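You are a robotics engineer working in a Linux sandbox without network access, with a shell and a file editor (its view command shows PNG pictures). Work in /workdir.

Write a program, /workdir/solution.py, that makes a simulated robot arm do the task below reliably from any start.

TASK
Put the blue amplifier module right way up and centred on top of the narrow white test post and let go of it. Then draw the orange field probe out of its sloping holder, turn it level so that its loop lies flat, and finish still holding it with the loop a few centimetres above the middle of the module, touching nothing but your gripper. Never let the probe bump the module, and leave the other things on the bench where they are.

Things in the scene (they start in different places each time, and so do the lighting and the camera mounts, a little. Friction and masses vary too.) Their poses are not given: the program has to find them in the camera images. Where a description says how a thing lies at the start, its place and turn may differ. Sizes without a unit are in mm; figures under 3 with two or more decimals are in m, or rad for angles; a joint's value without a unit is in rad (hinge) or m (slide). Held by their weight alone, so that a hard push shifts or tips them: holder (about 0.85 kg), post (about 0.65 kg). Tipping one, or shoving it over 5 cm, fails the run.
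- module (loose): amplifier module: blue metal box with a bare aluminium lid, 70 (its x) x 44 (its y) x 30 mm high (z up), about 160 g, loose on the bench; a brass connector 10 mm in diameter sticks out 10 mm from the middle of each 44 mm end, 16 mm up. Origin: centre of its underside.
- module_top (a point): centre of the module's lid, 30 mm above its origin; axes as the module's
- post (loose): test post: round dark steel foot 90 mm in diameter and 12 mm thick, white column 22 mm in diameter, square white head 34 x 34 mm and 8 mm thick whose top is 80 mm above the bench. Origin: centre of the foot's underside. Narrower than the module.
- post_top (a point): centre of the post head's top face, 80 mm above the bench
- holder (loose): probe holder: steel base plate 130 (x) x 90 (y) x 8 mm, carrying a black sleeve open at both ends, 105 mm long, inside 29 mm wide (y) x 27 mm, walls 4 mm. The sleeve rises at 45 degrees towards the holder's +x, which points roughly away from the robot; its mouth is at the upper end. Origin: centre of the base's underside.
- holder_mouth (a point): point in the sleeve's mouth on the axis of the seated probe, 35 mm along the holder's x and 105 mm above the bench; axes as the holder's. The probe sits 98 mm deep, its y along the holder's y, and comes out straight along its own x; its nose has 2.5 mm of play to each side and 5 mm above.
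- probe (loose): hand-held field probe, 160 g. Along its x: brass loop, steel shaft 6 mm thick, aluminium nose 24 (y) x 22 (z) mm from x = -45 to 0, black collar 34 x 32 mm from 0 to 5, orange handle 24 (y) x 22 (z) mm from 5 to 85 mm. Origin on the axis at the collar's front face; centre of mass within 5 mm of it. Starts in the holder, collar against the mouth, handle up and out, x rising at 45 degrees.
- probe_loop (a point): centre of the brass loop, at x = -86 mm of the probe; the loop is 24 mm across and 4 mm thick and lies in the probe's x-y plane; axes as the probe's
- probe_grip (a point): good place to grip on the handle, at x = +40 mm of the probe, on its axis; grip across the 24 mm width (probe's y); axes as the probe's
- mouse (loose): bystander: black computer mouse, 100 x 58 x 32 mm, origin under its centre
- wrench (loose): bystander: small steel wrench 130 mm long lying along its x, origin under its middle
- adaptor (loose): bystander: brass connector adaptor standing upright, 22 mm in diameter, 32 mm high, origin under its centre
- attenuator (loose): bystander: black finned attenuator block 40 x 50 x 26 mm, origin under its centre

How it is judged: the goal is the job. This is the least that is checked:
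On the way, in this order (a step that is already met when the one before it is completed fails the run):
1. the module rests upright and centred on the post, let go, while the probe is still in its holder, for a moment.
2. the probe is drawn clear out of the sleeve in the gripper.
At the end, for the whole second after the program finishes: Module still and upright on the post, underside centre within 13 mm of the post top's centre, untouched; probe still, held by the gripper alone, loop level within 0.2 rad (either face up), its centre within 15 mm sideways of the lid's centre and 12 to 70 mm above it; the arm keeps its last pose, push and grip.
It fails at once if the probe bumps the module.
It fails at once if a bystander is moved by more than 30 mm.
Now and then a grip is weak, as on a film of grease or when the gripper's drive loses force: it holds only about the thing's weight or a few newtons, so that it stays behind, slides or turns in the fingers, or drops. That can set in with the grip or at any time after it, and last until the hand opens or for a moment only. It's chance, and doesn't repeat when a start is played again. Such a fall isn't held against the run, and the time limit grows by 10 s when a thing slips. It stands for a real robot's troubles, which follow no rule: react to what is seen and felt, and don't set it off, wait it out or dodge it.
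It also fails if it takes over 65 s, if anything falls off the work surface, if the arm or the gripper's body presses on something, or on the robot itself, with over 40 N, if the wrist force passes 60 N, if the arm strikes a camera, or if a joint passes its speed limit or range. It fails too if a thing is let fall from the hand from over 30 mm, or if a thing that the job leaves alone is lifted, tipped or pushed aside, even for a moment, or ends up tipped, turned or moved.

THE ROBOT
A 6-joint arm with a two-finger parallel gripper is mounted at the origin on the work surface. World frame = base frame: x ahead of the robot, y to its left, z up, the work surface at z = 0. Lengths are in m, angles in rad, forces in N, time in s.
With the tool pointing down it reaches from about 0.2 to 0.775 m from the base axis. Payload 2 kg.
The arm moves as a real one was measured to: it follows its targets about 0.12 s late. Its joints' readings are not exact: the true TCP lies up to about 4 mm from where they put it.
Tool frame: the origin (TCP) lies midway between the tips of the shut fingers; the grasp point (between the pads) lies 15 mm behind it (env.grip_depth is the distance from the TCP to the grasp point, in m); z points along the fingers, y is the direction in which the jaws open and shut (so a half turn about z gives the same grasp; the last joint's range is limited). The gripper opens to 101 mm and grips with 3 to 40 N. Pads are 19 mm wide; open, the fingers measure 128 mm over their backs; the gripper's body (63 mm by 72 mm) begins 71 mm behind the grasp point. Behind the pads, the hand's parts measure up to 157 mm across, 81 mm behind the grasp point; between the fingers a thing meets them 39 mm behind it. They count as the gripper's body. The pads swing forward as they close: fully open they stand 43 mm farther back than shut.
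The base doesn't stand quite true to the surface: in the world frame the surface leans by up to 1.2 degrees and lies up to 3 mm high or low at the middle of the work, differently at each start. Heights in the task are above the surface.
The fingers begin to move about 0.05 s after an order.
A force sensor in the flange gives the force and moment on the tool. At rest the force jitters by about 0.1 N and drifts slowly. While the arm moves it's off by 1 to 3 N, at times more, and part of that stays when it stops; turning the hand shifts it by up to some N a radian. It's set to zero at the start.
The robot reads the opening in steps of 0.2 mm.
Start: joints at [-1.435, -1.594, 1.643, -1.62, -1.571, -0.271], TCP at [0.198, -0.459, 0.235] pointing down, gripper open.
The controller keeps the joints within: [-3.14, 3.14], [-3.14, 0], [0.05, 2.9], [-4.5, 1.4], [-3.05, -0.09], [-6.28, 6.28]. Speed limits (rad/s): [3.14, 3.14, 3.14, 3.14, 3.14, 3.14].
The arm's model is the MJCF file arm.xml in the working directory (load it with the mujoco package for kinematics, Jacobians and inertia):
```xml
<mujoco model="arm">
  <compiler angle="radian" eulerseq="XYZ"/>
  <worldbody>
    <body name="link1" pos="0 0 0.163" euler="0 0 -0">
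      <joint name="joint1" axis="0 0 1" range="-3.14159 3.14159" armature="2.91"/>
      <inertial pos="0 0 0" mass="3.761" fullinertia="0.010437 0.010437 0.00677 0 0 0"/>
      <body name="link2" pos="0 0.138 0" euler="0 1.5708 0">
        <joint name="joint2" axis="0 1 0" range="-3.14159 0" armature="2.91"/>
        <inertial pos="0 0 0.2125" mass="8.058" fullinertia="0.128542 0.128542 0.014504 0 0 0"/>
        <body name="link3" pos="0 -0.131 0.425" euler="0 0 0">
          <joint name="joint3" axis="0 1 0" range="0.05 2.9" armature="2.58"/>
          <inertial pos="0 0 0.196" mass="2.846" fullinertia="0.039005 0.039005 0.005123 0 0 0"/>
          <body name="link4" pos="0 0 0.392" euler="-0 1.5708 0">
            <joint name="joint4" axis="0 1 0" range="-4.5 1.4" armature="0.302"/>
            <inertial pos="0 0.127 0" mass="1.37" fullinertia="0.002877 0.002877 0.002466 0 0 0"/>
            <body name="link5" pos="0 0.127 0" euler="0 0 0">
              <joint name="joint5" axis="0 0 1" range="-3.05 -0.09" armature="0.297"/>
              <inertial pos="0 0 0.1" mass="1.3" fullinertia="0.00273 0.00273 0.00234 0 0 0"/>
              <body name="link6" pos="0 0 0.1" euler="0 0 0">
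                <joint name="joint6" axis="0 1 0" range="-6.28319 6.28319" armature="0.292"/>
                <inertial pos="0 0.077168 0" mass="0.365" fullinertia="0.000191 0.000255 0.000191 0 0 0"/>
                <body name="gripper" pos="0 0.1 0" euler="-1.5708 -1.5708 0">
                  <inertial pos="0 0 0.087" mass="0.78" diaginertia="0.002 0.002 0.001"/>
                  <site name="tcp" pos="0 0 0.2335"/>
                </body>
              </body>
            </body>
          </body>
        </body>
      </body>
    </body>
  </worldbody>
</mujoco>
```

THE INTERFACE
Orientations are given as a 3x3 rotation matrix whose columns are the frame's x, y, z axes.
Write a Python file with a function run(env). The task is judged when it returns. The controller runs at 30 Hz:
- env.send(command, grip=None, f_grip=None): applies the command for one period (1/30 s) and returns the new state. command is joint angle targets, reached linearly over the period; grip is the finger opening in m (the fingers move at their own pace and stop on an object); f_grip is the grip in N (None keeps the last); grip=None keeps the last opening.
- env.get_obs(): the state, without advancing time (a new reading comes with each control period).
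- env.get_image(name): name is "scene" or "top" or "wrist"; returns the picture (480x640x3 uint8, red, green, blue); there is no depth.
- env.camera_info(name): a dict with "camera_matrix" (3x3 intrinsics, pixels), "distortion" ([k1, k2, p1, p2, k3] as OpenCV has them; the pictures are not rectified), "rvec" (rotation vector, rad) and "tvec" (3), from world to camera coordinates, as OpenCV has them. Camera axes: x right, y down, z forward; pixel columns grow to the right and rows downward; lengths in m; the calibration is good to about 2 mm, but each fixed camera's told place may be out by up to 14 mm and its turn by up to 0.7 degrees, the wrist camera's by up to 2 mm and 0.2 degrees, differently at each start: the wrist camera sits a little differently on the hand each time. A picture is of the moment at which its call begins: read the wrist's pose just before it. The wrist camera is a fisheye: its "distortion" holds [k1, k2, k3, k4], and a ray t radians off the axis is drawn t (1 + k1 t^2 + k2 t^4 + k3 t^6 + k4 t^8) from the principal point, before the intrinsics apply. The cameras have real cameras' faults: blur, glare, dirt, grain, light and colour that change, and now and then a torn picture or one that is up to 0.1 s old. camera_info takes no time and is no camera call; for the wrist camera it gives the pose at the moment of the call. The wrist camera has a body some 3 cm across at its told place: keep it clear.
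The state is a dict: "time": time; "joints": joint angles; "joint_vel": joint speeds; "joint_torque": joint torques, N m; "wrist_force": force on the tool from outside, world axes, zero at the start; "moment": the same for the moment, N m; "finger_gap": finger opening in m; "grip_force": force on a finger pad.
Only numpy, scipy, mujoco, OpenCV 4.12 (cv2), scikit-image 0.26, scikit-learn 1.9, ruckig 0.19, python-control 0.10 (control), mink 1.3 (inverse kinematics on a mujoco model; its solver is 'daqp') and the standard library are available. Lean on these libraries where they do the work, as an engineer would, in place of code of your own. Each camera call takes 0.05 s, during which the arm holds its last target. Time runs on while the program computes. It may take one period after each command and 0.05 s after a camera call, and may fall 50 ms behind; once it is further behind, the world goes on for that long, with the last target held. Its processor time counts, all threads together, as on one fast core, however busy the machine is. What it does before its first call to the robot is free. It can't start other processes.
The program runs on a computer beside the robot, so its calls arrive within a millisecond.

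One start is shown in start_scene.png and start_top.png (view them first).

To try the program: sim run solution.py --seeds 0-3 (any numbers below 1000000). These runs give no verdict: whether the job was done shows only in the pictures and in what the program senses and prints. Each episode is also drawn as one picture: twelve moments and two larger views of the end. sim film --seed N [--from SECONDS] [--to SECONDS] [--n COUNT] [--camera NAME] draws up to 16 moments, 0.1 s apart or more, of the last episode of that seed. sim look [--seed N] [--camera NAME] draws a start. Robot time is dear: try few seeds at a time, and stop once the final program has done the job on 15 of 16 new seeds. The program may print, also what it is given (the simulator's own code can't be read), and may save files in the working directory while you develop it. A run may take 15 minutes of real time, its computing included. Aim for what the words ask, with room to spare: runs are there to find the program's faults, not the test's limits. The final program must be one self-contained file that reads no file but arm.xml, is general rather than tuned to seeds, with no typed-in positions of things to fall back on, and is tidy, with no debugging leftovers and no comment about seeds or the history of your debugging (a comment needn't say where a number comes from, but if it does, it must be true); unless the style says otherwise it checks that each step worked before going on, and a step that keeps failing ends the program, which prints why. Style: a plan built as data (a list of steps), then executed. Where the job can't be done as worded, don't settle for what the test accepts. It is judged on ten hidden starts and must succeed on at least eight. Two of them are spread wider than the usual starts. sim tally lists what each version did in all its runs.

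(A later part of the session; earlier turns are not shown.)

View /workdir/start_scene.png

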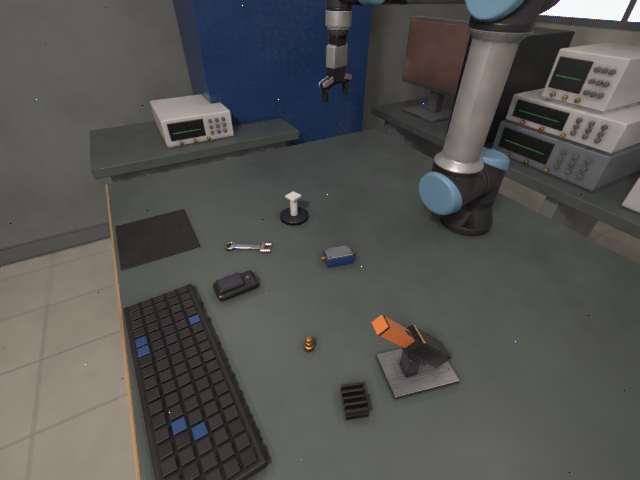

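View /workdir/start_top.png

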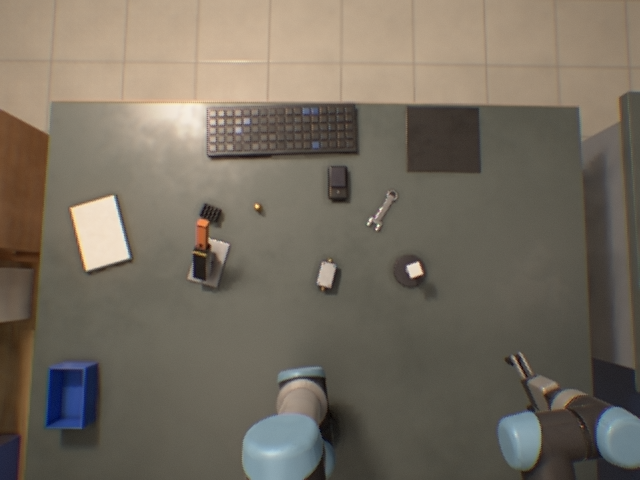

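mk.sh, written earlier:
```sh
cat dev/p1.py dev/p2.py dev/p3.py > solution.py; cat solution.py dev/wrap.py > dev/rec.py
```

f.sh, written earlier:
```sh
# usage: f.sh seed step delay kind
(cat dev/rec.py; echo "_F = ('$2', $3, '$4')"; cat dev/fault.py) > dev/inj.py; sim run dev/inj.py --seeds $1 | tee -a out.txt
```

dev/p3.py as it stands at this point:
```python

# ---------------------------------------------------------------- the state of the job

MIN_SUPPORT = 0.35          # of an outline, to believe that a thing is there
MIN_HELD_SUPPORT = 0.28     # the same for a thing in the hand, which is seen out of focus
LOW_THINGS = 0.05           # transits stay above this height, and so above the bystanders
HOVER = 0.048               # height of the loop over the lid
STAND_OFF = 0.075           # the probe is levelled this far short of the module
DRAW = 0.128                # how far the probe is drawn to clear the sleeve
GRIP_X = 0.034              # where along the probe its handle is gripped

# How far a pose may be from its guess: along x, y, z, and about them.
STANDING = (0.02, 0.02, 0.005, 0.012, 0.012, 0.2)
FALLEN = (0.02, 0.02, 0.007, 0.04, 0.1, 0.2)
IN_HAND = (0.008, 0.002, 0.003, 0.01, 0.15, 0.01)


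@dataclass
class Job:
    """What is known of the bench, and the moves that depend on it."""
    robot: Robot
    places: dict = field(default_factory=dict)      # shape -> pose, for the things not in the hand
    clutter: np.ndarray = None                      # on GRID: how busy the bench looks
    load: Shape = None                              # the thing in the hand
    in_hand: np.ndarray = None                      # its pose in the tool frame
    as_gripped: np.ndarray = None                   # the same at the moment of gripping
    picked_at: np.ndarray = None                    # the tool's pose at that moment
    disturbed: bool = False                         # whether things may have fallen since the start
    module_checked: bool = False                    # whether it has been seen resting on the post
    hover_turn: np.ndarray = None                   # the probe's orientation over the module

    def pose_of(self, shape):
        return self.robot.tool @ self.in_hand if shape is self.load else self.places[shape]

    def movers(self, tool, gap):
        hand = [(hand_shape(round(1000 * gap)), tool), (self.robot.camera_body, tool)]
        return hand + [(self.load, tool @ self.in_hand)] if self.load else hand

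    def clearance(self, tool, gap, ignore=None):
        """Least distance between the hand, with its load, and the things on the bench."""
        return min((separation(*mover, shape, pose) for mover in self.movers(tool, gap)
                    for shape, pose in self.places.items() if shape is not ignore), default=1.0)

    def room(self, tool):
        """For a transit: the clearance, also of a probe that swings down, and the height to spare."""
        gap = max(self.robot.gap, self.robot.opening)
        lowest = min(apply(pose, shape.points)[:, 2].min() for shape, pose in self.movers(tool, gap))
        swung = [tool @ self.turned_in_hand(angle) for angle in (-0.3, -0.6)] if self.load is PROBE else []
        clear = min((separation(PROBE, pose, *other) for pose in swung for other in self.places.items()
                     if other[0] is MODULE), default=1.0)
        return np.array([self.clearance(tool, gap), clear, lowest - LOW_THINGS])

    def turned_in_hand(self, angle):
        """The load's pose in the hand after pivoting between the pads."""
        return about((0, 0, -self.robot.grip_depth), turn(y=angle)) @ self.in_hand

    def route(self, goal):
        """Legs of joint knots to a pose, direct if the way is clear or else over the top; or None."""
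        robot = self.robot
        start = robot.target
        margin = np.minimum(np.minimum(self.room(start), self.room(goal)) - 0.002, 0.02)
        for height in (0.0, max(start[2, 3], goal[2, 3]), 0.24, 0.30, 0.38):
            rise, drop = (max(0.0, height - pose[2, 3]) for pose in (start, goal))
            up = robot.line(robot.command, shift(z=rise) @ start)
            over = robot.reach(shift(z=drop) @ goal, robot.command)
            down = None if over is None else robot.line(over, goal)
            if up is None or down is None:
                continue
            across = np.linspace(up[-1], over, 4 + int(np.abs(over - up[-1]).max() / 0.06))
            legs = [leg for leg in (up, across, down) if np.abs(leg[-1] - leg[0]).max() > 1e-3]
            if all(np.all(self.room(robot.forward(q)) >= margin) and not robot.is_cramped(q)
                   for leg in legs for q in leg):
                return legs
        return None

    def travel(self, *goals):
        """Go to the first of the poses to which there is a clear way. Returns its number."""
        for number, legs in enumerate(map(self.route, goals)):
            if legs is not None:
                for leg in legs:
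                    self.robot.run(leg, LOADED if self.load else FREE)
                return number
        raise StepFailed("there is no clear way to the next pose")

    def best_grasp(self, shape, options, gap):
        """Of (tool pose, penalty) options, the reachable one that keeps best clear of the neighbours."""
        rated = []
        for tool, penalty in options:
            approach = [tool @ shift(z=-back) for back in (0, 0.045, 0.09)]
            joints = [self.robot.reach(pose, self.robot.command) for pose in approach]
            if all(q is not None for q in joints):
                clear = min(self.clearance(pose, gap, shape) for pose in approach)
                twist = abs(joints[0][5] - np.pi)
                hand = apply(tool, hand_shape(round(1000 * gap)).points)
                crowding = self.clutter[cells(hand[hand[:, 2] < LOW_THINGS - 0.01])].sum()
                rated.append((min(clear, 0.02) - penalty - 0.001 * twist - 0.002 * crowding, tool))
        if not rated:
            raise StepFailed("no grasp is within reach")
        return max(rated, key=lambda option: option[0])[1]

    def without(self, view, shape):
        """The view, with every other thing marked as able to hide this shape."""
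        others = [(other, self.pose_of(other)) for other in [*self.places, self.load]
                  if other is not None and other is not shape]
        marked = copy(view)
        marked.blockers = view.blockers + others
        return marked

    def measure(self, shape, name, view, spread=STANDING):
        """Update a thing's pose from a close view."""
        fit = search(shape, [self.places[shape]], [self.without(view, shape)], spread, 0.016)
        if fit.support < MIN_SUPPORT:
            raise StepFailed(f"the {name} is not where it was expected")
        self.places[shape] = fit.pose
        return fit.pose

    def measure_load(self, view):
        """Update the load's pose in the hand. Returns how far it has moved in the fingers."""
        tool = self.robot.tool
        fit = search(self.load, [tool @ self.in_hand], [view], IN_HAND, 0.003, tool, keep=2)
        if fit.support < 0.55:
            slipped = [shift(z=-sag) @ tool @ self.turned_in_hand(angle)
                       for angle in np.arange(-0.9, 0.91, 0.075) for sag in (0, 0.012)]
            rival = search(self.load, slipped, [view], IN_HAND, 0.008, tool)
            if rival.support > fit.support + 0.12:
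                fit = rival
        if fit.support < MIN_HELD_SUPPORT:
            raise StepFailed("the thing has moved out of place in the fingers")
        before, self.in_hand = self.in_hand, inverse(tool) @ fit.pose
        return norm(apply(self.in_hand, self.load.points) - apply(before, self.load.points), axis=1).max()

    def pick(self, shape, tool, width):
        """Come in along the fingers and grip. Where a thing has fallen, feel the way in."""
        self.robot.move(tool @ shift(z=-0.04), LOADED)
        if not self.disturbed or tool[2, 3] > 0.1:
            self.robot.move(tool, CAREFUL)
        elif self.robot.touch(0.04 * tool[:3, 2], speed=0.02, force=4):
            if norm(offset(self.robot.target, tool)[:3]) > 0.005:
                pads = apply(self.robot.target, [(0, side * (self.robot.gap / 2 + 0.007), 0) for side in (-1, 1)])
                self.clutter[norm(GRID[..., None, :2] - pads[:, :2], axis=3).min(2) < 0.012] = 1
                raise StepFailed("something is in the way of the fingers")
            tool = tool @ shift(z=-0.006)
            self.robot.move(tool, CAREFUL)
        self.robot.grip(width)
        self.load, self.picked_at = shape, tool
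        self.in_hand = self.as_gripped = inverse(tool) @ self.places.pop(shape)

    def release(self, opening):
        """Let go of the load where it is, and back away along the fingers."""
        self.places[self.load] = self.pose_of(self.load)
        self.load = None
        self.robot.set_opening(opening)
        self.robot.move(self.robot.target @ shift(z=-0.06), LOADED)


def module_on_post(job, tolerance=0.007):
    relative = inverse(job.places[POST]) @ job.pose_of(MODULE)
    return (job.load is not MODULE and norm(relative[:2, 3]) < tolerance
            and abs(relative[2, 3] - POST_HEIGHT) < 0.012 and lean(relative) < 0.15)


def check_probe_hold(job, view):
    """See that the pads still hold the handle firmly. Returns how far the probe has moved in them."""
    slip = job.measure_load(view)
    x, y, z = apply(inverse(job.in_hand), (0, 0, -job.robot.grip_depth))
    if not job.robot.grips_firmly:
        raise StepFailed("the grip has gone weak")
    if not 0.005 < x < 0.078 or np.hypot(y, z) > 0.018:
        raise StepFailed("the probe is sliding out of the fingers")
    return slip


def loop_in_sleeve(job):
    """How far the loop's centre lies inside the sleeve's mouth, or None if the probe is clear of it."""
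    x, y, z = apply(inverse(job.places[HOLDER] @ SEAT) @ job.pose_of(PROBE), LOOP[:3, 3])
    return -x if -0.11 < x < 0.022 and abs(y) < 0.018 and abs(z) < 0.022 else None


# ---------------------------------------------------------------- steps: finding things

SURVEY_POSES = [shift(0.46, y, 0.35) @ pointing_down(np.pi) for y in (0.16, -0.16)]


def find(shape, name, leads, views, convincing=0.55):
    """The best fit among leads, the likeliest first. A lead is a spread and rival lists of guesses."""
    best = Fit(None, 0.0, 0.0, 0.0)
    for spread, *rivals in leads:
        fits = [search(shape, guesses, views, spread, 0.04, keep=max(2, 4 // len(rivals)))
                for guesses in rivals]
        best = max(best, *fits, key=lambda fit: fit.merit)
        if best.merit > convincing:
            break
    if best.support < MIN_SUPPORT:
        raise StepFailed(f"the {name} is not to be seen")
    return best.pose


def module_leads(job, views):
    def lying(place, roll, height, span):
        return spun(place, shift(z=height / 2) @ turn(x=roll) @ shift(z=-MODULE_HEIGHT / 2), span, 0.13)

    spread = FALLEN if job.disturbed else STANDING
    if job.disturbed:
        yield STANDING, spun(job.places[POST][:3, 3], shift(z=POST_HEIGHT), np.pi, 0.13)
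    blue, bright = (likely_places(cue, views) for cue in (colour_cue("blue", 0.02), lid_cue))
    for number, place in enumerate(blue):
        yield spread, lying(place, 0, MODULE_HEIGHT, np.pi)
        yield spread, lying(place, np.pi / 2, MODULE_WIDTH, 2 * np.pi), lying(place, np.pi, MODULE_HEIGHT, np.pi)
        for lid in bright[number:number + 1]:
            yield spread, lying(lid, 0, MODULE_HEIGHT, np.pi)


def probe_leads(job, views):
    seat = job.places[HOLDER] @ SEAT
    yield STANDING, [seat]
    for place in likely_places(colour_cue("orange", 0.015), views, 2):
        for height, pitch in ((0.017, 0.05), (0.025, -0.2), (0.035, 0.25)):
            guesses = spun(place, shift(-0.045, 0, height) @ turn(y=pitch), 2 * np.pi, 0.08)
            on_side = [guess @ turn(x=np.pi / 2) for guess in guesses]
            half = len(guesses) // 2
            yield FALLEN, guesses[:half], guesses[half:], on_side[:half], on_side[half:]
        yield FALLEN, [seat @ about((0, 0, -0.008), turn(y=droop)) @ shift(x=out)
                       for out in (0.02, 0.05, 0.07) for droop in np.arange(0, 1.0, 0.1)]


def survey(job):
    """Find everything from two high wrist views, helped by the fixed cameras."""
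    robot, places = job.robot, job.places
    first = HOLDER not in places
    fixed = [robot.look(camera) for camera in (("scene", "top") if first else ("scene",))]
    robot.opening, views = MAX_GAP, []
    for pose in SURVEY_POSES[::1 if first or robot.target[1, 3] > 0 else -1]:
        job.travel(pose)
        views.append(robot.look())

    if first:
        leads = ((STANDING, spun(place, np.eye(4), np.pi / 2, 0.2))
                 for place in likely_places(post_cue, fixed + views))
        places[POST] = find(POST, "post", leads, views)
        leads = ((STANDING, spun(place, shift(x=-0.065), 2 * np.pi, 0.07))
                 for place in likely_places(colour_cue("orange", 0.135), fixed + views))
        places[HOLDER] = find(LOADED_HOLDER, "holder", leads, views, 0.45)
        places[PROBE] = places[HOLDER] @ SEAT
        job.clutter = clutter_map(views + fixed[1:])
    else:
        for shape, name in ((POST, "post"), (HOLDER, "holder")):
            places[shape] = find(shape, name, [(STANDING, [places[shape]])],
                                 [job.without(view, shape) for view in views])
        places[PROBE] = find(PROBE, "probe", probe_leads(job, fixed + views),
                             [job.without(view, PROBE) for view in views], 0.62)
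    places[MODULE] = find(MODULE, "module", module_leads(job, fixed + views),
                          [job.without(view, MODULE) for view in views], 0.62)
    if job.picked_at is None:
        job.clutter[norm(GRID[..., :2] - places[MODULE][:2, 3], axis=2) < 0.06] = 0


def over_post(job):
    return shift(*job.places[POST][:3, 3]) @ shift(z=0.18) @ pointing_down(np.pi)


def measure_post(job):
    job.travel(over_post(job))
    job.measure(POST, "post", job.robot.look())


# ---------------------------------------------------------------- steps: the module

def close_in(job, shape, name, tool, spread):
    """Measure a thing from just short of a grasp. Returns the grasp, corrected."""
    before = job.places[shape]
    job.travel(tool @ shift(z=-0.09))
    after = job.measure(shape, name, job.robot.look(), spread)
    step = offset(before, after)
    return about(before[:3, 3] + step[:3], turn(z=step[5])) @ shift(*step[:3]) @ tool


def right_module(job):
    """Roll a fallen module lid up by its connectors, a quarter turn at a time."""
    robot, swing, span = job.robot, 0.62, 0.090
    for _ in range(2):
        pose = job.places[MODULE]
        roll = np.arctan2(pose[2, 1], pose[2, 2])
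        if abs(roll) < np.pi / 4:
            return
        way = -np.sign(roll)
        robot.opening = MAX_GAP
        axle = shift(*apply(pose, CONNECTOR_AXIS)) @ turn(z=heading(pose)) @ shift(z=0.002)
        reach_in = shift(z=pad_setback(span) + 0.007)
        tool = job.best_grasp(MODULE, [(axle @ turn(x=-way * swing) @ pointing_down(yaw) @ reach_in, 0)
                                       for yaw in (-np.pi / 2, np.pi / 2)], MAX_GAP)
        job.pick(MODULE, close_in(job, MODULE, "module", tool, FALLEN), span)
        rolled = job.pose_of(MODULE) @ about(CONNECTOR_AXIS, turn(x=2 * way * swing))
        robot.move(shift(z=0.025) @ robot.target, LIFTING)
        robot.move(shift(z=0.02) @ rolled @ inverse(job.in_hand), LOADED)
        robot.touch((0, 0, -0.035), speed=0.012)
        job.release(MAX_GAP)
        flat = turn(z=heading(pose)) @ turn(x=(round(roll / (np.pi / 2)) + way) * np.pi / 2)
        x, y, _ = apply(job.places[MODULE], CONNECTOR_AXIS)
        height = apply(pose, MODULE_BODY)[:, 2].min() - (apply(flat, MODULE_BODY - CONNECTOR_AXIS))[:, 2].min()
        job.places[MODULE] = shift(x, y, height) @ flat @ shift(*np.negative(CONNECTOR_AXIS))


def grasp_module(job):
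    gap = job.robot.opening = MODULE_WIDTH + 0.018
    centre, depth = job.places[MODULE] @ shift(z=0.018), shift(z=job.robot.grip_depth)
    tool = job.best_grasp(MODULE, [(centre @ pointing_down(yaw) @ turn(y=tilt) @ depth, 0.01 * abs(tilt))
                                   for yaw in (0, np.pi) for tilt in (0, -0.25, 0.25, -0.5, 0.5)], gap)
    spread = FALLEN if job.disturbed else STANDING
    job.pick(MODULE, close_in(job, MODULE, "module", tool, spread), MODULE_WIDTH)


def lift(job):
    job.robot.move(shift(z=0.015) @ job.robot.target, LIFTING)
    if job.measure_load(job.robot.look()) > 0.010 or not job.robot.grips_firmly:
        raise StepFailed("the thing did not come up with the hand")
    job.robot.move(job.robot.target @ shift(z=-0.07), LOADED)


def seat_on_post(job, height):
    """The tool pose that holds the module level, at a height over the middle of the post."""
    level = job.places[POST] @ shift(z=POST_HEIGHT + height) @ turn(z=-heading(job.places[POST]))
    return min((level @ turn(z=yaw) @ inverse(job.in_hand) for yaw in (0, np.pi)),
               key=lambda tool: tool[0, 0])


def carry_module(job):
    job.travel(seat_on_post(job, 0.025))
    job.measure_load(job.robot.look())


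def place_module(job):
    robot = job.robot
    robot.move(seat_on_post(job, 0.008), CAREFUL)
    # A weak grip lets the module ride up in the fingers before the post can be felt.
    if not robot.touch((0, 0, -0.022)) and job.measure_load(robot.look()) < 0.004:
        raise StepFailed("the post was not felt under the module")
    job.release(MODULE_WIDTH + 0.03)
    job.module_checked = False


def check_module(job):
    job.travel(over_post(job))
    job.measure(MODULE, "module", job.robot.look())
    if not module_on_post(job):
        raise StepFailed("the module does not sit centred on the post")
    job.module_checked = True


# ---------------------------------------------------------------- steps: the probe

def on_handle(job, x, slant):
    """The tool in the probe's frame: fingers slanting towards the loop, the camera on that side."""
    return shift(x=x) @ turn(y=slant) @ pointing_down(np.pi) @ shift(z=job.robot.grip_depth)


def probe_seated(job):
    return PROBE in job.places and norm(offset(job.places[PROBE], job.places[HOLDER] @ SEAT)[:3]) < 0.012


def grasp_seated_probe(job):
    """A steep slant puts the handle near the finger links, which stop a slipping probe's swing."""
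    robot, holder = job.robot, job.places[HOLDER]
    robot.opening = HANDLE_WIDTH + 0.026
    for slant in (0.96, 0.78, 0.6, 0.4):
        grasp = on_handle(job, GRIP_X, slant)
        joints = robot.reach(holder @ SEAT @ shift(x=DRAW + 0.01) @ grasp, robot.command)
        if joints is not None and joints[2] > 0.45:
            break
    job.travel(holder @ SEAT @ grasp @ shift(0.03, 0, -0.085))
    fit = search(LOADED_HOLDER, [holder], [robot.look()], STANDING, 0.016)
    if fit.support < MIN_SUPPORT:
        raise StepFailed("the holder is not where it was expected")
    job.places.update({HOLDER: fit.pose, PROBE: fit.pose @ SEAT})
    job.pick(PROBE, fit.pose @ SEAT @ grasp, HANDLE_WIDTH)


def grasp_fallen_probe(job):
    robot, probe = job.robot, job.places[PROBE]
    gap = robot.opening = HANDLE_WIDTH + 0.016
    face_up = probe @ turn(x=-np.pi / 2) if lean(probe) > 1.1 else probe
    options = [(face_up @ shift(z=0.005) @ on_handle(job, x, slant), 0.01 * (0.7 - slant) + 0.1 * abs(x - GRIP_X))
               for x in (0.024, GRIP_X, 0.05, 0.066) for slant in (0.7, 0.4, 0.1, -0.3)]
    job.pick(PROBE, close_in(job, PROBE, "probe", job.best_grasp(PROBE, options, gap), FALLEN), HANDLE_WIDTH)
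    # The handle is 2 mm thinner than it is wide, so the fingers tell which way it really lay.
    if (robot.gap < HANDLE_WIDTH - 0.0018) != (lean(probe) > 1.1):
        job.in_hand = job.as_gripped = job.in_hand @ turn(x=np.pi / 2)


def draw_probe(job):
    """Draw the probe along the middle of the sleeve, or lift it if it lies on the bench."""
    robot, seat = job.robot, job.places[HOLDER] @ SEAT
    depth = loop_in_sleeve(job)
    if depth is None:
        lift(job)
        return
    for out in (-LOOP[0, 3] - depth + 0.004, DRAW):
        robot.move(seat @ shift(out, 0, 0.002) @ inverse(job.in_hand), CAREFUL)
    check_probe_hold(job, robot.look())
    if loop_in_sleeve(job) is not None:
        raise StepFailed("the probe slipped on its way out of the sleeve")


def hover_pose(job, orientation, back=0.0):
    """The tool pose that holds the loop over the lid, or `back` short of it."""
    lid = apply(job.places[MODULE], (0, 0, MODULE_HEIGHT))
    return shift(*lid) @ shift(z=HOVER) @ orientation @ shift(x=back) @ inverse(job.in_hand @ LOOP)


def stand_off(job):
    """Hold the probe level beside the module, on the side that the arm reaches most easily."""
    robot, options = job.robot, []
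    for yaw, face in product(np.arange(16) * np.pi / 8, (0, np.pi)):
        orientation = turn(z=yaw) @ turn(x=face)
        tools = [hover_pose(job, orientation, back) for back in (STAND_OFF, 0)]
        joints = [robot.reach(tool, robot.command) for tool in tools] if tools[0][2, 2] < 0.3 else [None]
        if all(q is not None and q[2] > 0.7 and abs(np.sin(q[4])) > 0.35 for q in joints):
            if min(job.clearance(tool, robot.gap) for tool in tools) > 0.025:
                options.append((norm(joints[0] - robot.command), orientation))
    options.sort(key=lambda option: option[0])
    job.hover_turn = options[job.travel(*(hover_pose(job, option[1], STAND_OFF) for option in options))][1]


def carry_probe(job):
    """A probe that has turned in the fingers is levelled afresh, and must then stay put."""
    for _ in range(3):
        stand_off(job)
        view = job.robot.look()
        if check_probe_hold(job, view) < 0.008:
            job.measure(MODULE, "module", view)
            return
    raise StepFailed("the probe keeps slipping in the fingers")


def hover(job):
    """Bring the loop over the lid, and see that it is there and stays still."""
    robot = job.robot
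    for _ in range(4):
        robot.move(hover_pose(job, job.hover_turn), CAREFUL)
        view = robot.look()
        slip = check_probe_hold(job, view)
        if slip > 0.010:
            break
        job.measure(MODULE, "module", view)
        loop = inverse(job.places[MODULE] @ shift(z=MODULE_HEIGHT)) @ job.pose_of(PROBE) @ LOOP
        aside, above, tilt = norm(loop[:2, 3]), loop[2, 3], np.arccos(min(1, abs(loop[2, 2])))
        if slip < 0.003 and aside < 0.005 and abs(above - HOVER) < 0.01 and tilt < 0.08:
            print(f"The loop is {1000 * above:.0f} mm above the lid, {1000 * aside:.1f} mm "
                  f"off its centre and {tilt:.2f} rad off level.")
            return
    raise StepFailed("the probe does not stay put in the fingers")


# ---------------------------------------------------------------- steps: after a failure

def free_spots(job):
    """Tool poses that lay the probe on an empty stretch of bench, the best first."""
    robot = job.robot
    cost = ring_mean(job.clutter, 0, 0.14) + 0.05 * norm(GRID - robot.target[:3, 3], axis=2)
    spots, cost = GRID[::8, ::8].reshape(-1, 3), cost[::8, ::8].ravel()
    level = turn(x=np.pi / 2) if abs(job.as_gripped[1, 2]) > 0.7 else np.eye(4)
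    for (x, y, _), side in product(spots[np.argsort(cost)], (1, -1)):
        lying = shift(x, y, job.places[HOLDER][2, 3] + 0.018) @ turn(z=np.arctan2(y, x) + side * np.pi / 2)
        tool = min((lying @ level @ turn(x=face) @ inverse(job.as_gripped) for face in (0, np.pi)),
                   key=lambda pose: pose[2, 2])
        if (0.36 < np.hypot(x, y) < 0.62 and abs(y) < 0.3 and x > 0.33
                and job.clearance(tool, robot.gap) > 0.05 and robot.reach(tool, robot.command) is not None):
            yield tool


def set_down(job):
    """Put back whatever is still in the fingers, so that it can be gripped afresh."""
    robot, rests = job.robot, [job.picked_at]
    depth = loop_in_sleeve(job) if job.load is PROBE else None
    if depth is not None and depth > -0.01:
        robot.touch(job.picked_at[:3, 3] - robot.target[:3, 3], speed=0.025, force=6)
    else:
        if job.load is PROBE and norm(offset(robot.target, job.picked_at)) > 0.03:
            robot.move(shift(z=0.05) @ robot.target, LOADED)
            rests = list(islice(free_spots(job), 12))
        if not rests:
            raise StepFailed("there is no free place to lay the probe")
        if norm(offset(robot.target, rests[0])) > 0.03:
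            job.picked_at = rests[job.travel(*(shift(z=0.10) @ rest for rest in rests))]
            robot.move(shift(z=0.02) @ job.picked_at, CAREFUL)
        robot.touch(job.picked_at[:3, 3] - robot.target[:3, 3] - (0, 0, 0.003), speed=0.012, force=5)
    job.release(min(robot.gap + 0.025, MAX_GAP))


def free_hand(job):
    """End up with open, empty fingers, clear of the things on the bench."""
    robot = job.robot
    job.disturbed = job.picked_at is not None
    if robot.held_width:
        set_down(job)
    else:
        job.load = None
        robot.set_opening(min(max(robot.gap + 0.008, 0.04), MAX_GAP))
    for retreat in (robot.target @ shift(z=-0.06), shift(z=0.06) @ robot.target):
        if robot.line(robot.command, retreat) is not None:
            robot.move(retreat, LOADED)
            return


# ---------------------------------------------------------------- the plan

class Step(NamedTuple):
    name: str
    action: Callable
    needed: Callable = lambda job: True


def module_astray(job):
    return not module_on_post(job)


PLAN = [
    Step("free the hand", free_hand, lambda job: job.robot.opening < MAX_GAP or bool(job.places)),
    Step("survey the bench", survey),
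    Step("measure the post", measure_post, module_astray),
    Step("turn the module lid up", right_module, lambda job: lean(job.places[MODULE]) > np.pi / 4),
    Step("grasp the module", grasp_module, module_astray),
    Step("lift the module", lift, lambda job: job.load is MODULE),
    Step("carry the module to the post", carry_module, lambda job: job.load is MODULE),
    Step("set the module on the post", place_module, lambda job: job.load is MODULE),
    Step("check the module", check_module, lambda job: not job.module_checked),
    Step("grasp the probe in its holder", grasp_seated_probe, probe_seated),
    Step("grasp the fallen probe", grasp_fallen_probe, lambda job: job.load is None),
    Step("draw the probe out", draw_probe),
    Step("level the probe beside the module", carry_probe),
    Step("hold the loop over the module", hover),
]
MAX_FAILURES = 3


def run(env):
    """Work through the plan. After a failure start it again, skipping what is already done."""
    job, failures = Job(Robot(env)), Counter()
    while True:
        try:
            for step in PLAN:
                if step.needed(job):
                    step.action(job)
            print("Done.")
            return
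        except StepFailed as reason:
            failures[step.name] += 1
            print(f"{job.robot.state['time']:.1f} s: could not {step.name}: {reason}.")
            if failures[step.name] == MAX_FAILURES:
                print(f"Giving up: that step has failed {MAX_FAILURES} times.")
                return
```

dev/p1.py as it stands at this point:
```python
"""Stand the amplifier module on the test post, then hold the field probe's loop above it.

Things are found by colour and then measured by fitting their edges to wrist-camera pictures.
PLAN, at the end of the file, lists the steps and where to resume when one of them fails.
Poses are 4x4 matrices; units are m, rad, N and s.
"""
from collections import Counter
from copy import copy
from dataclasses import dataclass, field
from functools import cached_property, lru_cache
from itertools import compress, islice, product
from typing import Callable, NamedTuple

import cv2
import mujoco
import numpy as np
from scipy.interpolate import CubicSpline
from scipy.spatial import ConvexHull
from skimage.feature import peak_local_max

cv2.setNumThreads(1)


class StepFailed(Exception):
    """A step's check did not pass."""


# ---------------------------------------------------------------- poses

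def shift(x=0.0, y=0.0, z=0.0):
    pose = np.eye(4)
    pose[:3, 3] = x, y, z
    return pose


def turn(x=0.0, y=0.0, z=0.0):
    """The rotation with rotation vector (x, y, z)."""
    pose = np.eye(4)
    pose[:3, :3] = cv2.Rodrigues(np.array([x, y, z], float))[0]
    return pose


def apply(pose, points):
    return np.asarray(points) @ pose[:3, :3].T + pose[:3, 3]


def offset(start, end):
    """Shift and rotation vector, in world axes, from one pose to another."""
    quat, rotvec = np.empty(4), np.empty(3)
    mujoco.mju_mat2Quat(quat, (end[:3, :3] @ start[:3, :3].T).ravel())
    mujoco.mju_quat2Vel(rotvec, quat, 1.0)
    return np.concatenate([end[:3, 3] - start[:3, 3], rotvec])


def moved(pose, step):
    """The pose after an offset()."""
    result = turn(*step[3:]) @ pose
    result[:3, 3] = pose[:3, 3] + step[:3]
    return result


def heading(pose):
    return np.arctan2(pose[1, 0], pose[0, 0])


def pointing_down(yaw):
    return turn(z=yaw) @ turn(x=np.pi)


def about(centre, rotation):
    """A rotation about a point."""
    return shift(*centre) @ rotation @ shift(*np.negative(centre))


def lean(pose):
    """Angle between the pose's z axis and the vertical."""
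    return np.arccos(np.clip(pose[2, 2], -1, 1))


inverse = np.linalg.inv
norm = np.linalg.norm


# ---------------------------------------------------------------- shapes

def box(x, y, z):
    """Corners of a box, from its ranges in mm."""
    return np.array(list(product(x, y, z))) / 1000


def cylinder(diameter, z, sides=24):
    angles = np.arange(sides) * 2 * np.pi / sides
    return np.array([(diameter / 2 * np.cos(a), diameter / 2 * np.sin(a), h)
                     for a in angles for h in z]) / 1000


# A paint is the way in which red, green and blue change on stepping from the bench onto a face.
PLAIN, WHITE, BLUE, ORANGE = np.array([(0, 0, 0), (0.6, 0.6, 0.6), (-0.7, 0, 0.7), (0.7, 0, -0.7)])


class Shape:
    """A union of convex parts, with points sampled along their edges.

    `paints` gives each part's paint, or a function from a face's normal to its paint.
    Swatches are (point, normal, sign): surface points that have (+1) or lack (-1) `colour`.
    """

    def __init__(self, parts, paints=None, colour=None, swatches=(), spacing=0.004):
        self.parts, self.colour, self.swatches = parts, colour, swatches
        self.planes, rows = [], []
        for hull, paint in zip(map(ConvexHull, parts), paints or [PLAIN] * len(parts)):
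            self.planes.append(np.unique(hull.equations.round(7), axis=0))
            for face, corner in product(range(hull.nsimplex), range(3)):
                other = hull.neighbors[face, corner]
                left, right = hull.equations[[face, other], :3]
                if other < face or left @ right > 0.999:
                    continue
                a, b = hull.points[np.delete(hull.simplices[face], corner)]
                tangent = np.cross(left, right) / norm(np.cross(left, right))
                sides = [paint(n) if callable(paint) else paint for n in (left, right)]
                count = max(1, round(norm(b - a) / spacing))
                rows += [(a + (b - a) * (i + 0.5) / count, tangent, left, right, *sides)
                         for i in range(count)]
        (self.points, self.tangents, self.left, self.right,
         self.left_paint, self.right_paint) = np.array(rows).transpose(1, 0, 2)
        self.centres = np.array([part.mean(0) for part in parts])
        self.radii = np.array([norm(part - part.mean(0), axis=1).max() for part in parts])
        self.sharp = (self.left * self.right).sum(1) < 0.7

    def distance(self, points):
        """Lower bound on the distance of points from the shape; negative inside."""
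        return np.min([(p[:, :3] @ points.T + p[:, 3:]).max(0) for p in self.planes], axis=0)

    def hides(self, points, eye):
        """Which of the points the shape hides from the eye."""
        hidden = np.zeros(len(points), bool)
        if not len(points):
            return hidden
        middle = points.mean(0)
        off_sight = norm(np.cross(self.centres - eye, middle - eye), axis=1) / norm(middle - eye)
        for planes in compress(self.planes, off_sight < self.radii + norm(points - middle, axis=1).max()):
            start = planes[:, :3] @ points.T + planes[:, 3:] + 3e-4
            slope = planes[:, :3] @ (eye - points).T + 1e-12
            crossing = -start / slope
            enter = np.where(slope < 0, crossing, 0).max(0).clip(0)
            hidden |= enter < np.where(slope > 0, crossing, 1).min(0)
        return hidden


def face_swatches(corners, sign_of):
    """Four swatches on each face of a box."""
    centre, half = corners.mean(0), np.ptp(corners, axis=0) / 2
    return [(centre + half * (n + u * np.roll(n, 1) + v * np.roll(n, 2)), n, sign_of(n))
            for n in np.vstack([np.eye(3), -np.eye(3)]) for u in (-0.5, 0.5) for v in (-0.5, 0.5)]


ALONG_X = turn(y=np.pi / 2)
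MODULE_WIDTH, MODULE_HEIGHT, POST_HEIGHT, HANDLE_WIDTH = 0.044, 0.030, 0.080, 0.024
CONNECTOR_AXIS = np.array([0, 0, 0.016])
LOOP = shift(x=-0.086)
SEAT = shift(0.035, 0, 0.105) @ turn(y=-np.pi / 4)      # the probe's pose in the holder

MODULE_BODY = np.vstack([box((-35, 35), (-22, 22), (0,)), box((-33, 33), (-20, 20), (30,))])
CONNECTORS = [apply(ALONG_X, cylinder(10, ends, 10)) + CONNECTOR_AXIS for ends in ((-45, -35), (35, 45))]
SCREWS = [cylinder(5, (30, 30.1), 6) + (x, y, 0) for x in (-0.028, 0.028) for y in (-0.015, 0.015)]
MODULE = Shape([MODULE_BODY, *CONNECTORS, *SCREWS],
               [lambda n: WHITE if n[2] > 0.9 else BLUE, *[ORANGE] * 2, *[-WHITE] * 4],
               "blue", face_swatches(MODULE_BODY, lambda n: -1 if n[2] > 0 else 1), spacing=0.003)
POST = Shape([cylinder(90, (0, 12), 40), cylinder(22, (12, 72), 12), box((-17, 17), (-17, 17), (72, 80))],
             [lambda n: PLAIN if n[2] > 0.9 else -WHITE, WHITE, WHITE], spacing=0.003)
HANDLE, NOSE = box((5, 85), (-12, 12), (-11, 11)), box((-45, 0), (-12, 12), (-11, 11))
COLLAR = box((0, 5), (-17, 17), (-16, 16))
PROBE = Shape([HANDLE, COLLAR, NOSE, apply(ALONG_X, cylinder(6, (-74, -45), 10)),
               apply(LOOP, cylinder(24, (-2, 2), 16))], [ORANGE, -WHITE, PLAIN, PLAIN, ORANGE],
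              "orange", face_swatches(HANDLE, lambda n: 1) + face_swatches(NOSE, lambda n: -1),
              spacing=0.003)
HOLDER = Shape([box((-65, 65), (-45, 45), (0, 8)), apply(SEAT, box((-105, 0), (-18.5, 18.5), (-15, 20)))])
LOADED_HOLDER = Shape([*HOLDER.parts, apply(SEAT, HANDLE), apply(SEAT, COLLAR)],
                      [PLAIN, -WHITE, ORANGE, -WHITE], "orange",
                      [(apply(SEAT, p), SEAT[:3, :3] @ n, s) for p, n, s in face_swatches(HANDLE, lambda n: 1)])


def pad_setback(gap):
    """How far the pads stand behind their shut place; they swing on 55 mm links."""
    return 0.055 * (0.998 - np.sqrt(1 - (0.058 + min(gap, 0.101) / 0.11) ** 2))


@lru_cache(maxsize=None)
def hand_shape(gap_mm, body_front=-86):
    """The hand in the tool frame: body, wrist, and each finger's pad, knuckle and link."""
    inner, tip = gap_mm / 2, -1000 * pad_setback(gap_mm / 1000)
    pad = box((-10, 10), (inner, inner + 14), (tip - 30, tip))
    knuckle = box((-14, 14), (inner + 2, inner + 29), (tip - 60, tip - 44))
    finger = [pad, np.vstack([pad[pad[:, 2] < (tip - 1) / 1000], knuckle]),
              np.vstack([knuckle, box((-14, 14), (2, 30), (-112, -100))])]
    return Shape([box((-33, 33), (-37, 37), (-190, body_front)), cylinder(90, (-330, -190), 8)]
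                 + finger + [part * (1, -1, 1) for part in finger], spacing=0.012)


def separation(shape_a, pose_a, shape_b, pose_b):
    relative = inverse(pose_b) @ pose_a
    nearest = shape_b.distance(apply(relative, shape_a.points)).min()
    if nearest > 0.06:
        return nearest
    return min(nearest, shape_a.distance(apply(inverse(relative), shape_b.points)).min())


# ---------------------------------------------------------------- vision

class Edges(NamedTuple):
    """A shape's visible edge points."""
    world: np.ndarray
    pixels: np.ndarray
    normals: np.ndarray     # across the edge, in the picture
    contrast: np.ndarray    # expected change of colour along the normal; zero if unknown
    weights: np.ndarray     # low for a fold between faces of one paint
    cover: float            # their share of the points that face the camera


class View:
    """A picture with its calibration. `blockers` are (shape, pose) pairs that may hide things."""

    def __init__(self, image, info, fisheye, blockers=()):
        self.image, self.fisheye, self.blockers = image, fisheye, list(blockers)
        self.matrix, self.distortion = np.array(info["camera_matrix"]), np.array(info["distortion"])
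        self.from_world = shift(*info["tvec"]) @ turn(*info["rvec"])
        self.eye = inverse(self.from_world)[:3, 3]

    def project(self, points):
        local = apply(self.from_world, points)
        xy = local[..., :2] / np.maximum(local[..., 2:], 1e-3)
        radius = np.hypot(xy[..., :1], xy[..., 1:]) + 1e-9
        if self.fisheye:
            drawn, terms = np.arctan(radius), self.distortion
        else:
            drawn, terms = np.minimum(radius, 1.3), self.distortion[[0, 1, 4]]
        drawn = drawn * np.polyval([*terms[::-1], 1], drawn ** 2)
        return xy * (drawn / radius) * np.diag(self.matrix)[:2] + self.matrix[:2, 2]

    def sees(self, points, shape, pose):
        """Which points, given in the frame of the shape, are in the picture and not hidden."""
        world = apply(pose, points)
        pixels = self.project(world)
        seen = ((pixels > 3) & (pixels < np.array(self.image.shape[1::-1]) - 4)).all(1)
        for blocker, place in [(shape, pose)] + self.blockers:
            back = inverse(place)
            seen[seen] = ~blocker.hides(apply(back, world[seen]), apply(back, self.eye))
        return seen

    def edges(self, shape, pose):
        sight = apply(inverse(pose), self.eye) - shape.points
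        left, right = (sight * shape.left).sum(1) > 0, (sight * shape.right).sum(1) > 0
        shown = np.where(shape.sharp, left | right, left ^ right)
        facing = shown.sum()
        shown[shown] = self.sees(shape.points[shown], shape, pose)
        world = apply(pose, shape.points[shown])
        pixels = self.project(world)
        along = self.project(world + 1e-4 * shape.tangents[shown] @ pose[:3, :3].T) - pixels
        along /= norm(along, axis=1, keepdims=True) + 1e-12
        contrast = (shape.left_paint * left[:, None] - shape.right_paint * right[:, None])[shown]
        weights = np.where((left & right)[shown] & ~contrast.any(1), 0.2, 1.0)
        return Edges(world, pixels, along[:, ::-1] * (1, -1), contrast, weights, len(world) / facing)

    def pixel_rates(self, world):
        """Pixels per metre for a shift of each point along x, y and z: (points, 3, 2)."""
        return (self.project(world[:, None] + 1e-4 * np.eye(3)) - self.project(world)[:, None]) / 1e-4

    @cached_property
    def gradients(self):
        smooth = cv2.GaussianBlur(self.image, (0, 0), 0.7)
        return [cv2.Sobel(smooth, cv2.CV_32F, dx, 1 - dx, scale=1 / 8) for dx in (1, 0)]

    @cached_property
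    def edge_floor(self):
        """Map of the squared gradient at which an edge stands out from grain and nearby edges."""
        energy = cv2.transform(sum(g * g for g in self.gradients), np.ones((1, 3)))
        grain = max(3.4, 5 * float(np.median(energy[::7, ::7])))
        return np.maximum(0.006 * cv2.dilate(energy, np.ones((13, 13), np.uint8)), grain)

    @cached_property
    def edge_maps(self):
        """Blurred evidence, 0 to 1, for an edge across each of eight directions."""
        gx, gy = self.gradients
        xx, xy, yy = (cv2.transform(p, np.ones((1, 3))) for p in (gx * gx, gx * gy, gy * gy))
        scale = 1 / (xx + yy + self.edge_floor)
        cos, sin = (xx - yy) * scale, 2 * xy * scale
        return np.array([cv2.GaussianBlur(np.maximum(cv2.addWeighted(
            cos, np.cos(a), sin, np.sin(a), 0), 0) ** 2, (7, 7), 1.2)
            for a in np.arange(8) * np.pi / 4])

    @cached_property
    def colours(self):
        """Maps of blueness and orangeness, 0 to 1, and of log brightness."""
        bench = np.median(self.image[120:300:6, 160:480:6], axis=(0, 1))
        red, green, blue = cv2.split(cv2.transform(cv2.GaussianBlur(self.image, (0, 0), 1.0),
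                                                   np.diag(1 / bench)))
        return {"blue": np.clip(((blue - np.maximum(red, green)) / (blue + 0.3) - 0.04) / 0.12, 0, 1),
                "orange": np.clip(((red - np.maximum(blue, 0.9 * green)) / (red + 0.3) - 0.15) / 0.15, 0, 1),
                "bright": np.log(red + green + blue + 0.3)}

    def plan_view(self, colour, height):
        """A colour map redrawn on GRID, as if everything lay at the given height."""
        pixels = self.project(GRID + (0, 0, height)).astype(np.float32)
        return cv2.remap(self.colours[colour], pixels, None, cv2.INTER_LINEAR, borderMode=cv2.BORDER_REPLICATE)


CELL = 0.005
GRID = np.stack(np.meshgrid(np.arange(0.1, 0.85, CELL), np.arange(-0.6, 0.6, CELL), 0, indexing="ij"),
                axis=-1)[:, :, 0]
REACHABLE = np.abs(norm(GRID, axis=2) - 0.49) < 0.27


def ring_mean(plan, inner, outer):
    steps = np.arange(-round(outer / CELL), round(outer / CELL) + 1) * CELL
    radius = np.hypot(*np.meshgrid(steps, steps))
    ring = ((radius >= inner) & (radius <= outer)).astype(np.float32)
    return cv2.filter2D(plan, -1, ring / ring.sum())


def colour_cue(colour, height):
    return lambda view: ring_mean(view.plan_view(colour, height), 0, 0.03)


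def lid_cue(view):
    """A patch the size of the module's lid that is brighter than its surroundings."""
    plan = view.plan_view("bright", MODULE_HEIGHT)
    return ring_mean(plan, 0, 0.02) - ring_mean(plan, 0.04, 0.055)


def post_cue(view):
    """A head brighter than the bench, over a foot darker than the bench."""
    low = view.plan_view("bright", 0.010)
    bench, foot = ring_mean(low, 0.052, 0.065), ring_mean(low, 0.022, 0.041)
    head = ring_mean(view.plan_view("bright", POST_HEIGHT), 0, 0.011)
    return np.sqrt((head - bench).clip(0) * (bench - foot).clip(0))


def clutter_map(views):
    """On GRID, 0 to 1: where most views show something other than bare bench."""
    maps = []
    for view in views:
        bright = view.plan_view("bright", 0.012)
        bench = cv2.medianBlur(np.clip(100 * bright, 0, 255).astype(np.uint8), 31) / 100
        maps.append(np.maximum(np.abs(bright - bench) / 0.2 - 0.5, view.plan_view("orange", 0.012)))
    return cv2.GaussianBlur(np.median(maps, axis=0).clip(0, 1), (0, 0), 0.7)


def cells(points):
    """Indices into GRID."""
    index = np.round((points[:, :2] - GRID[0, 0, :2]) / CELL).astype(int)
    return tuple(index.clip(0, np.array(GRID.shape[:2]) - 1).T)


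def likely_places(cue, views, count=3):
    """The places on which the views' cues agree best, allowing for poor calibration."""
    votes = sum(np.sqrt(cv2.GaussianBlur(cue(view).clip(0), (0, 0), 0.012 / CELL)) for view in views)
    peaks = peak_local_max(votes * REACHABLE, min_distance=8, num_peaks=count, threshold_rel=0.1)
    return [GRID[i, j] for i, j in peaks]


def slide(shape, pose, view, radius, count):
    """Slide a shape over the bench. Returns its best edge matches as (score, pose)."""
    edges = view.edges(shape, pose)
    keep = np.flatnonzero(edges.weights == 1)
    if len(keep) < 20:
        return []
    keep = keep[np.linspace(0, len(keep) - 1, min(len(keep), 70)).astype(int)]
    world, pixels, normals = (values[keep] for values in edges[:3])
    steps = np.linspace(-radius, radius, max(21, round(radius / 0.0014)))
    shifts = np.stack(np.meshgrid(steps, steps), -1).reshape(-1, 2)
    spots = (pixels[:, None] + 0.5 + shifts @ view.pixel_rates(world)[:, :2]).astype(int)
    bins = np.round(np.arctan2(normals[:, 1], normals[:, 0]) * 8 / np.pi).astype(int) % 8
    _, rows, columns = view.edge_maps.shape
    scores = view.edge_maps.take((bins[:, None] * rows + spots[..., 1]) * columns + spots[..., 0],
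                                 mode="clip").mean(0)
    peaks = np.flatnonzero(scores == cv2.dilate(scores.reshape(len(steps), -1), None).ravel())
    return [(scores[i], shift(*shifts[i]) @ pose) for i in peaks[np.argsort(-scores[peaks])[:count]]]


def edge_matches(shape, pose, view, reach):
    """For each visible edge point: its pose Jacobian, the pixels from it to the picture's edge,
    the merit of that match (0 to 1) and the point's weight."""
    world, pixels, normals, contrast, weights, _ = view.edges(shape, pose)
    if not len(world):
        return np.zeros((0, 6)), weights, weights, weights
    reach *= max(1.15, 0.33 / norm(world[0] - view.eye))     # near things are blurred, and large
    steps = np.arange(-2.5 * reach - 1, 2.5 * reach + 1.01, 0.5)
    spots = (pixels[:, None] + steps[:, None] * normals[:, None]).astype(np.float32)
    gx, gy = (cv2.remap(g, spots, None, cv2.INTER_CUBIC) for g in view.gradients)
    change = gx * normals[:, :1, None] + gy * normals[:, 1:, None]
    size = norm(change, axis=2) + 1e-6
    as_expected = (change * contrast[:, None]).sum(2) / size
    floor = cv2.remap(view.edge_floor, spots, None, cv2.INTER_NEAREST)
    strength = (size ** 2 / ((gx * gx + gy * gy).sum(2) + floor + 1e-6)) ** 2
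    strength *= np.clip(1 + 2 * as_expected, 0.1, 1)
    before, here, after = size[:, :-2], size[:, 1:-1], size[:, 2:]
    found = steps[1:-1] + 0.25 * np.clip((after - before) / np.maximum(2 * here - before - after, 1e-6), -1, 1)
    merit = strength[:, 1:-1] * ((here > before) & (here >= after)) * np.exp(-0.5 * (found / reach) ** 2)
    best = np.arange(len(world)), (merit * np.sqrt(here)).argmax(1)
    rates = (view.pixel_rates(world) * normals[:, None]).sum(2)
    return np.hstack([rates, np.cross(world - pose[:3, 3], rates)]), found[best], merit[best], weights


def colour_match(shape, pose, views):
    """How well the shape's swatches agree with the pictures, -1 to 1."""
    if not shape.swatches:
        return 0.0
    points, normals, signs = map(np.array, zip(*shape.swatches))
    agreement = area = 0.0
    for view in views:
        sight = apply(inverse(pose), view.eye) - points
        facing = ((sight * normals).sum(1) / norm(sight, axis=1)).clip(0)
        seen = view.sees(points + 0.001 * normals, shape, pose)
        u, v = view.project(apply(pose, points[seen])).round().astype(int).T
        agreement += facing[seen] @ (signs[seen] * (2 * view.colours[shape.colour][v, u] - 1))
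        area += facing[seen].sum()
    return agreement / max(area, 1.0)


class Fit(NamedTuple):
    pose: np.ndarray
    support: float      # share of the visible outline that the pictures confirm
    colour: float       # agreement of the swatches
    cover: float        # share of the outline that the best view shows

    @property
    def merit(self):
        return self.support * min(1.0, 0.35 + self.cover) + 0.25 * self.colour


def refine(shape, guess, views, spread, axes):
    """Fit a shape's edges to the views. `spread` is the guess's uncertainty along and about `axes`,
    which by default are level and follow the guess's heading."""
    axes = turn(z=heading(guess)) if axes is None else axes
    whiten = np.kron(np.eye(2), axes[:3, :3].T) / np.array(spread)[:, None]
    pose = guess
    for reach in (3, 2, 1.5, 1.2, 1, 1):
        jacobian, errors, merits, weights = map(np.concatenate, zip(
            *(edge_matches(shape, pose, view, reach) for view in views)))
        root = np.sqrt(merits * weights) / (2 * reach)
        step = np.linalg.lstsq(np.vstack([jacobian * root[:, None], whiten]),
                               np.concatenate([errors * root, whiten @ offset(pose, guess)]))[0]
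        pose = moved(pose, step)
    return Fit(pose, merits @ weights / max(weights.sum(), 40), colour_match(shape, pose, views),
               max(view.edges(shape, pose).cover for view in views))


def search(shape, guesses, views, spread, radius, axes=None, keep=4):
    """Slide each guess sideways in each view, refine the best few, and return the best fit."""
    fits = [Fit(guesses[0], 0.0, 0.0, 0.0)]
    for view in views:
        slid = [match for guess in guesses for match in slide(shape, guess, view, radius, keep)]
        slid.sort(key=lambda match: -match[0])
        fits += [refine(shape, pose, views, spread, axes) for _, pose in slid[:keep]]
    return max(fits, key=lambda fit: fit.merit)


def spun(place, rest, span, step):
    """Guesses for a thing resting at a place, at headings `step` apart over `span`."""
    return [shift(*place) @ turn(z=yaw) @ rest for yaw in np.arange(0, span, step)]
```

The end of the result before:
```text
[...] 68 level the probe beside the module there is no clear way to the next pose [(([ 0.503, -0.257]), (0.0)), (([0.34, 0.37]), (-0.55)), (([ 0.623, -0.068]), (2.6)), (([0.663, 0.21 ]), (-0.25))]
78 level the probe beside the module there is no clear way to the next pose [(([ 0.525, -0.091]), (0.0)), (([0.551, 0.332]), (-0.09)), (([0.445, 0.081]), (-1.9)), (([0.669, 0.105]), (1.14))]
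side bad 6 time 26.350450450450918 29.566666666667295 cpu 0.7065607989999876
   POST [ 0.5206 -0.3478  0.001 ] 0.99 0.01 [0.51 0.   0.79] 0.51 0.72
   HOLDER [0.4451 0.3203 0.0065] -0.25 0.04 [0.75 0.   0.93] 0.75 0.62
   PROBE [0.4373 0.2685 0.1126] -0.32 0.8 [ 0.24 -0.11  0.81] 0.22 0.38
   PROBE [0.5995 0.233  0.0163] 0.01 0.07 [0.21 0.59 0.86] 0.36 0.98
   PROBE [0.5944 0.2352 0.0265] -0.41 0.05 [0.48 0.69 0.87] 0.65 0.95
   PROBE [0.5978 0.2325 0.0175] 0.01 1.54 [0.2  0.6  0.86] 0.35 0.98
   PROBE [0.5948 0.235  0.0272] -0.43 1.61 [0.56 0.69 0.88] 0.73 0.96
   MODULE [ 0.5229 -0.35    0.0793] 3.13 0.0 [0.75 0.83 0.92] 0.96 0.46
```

```bash
cd /workdir; python - <<'E'
def rep(a,b,new):
    global s
    i=s.index(a); j=s.index(b,i); s=s[:i]+new+s[j:]
def sub(a,b):
    global s
    assert a in s,a; s=s.replace(a,b)
s=open('dev/p3.py').read()
rep("    def route(","    def travel",'''    def route(self, goal):
        """Legs of joint knots to a pose, or None: direct, over the top, or by way of HIGH_POSE."""
        robot = self.robot
        start = robot.target
        margin = np.minimum(np.minimum(self.room(start), self.room(goal)) - 0.002, 0.02)
        heights = (0.0, max(start[2, 3], goal[2, 3]), 0.24, 0.30, 0.38)
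        for detour, height in product(([], [robot.reach(HIGH_POSE, robot.command)]), heights):
            rise, drop = (max(0.0, height - pose[2, 3]) for pose in (start, goal))
            up = robot.line(robot.command, shift(z=0.0 if detour else rise) @ start)
            over = robot.reach(shift(z=drop) @ goal, robot.command)
            down = None if over is None else robot.line(over, goal)
            if up is None or down is None:
                continue
            across = [np.linspace(a, b, 4 + int(np.abs(b - a).max() / 0.06))
                      for a, b in pairwise([up[-1], *detour, over])]
            legs = [leg for leg in (up, *across, down) if np.abs(leg[-1] - leg[0]).max() > 1e-3]
            if all(np.all(self.room(robot.forward(q)) >= margin) and not robot.is_cramped(q)
                   for leg in legs for q in leg):
                return legs
        return None

''')
sub("SURVEY_POSES = [shift(0.46, y, 0.35) @ pointing_down(np.pi) for y in (0.16, -0.16)]\n\n\n","")
sub("\n# How far a pose","HIGH_POSE = shift(0.46, 0, 0.35) @ pointing_down(np.pi)\nSURVEY_POSES = [shift(y=y) @ HIGH_POSE for y in (0.16, -0.16)]\n\n# How far a pose")
open('dev/p3.py','w').write(s)
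s=open('dev/p1.py').read(); sub("import compress, islice, product","import compress, islice, pairwise, product"); open('dev/p1.py','w').write(s)
E
sh dev/mk.sh; export OMP_NUM_THREADS=1 OPENBLAS_NUM_THREADS=1; for m in down side roll; do python dev/kin.py $m 80 > k_$m.txt 2>&1 & done; wait; tail -qn 1 k_*.txt
rm out.txt; sh dev/f.sh 7 level 1.0 drop; sh dev/f.sh 8 level 0.5 weak;  sh dev/f.sh 14 draw 0.75 drop
```

```text
bench bad 0 time 24.311250000000367 27.60000000000053 cpu 0.940918081999996
down bad 6 time 26.846666666667158 30.100000000000655 cpu 1.5826517099999933
roll bad 11 time 36.79323671497631 44.63333333333336 cpu 1.2479648179999998
side bad 0 time 26.67000000000048 32.1666666666674 cpu 1.1462983289999897
seed 7: stopped at 65.00 s: out of time (65.0 s, 5.32 s of it while the program computed)
  peaks (forces smoothed over 0.04 s; joint_speed as a share of its limit): {'wrist_N': 8.03, 'joint_speed': 0.75}
  printed:
    inject ('level', 1.0, 'drop') 25.48
    26.0 s: could not level the probe beside the module: the fingers closed: what they held has slipped out.
    43.2 s: could not level the probe beside the module: the module is not where it was expected.
    steps [0.0, 4.1, 6.5, 10.7, 12.0, 15.0, 17.4, 17.9, 21.9, 24.4, 26.0, 26.8, 29.1, 35.8, 37.0, 43.2, 52.3, 54.9, 61.5, 62.8] in-hand [0.9, 0.8, 4.4, 4.4, 3.3, 6.8]
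    data/r20593966104.pkl
seed 7 drawn, picture: /workdir/pics/film_22_7.png
1 run
seed 8: ran (53.61 s, 5.72 s of it while the program computed)
  peaks (forces smoothed over 0.04 s; joint_speed as a share of its limit): {'wrist_N': 12.92, 'joint_speed': 0.75}
  printed:
    inject ('level', 0.5, 'weak') 26.23
    29.8 s: could not level the probe beside the module: the grip has gone weak.
    The loop is 48 mm above the lid, 0.2 mm off its centre and 0.01 rad off level.
    Done.
    steps [0.0, 4.1, 6.5, 12.2, 13.5, 16.6, 19.3, 19.9, 23.2, 25.7, 29.8, 36.2, 39.7, 47.9, 49.2, 50.3] in-hand [1.3, 0.7, 4.2, 42.9, 8.2, 5.3, 1.5]
    data/r20719548381.pkl
seed 8 drawn, picture: /workdir/pics/film_23_8.png
1 run
seed 14: ran (31.12 s, 2.17 s of it while the program computed)
  peaks (forces smoothed over 0.04 s; joint_speed as a share of its limit): {'wrist_N': 9.7, 'joint_speed': 0.75}
  printed:
    inject ('draw', 0.75, 'drop') 21.98
    The loop is 47 mm above the lid, 0.6 mm off its centre and 0.01 rad off level.
    Done.
    steps [0.0, 4.1, 6.3, 10.4, 11.7, 14.8, 17.4, 17.9, 21.2, 23.7, 27.6] in-hand [1.8, 1.3, 4.6, 4.4, 1.3]
    data/r20832149691.pkl
seed 14 drawn, picture: /workdir/pics/film_24_14.png
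1 run
```

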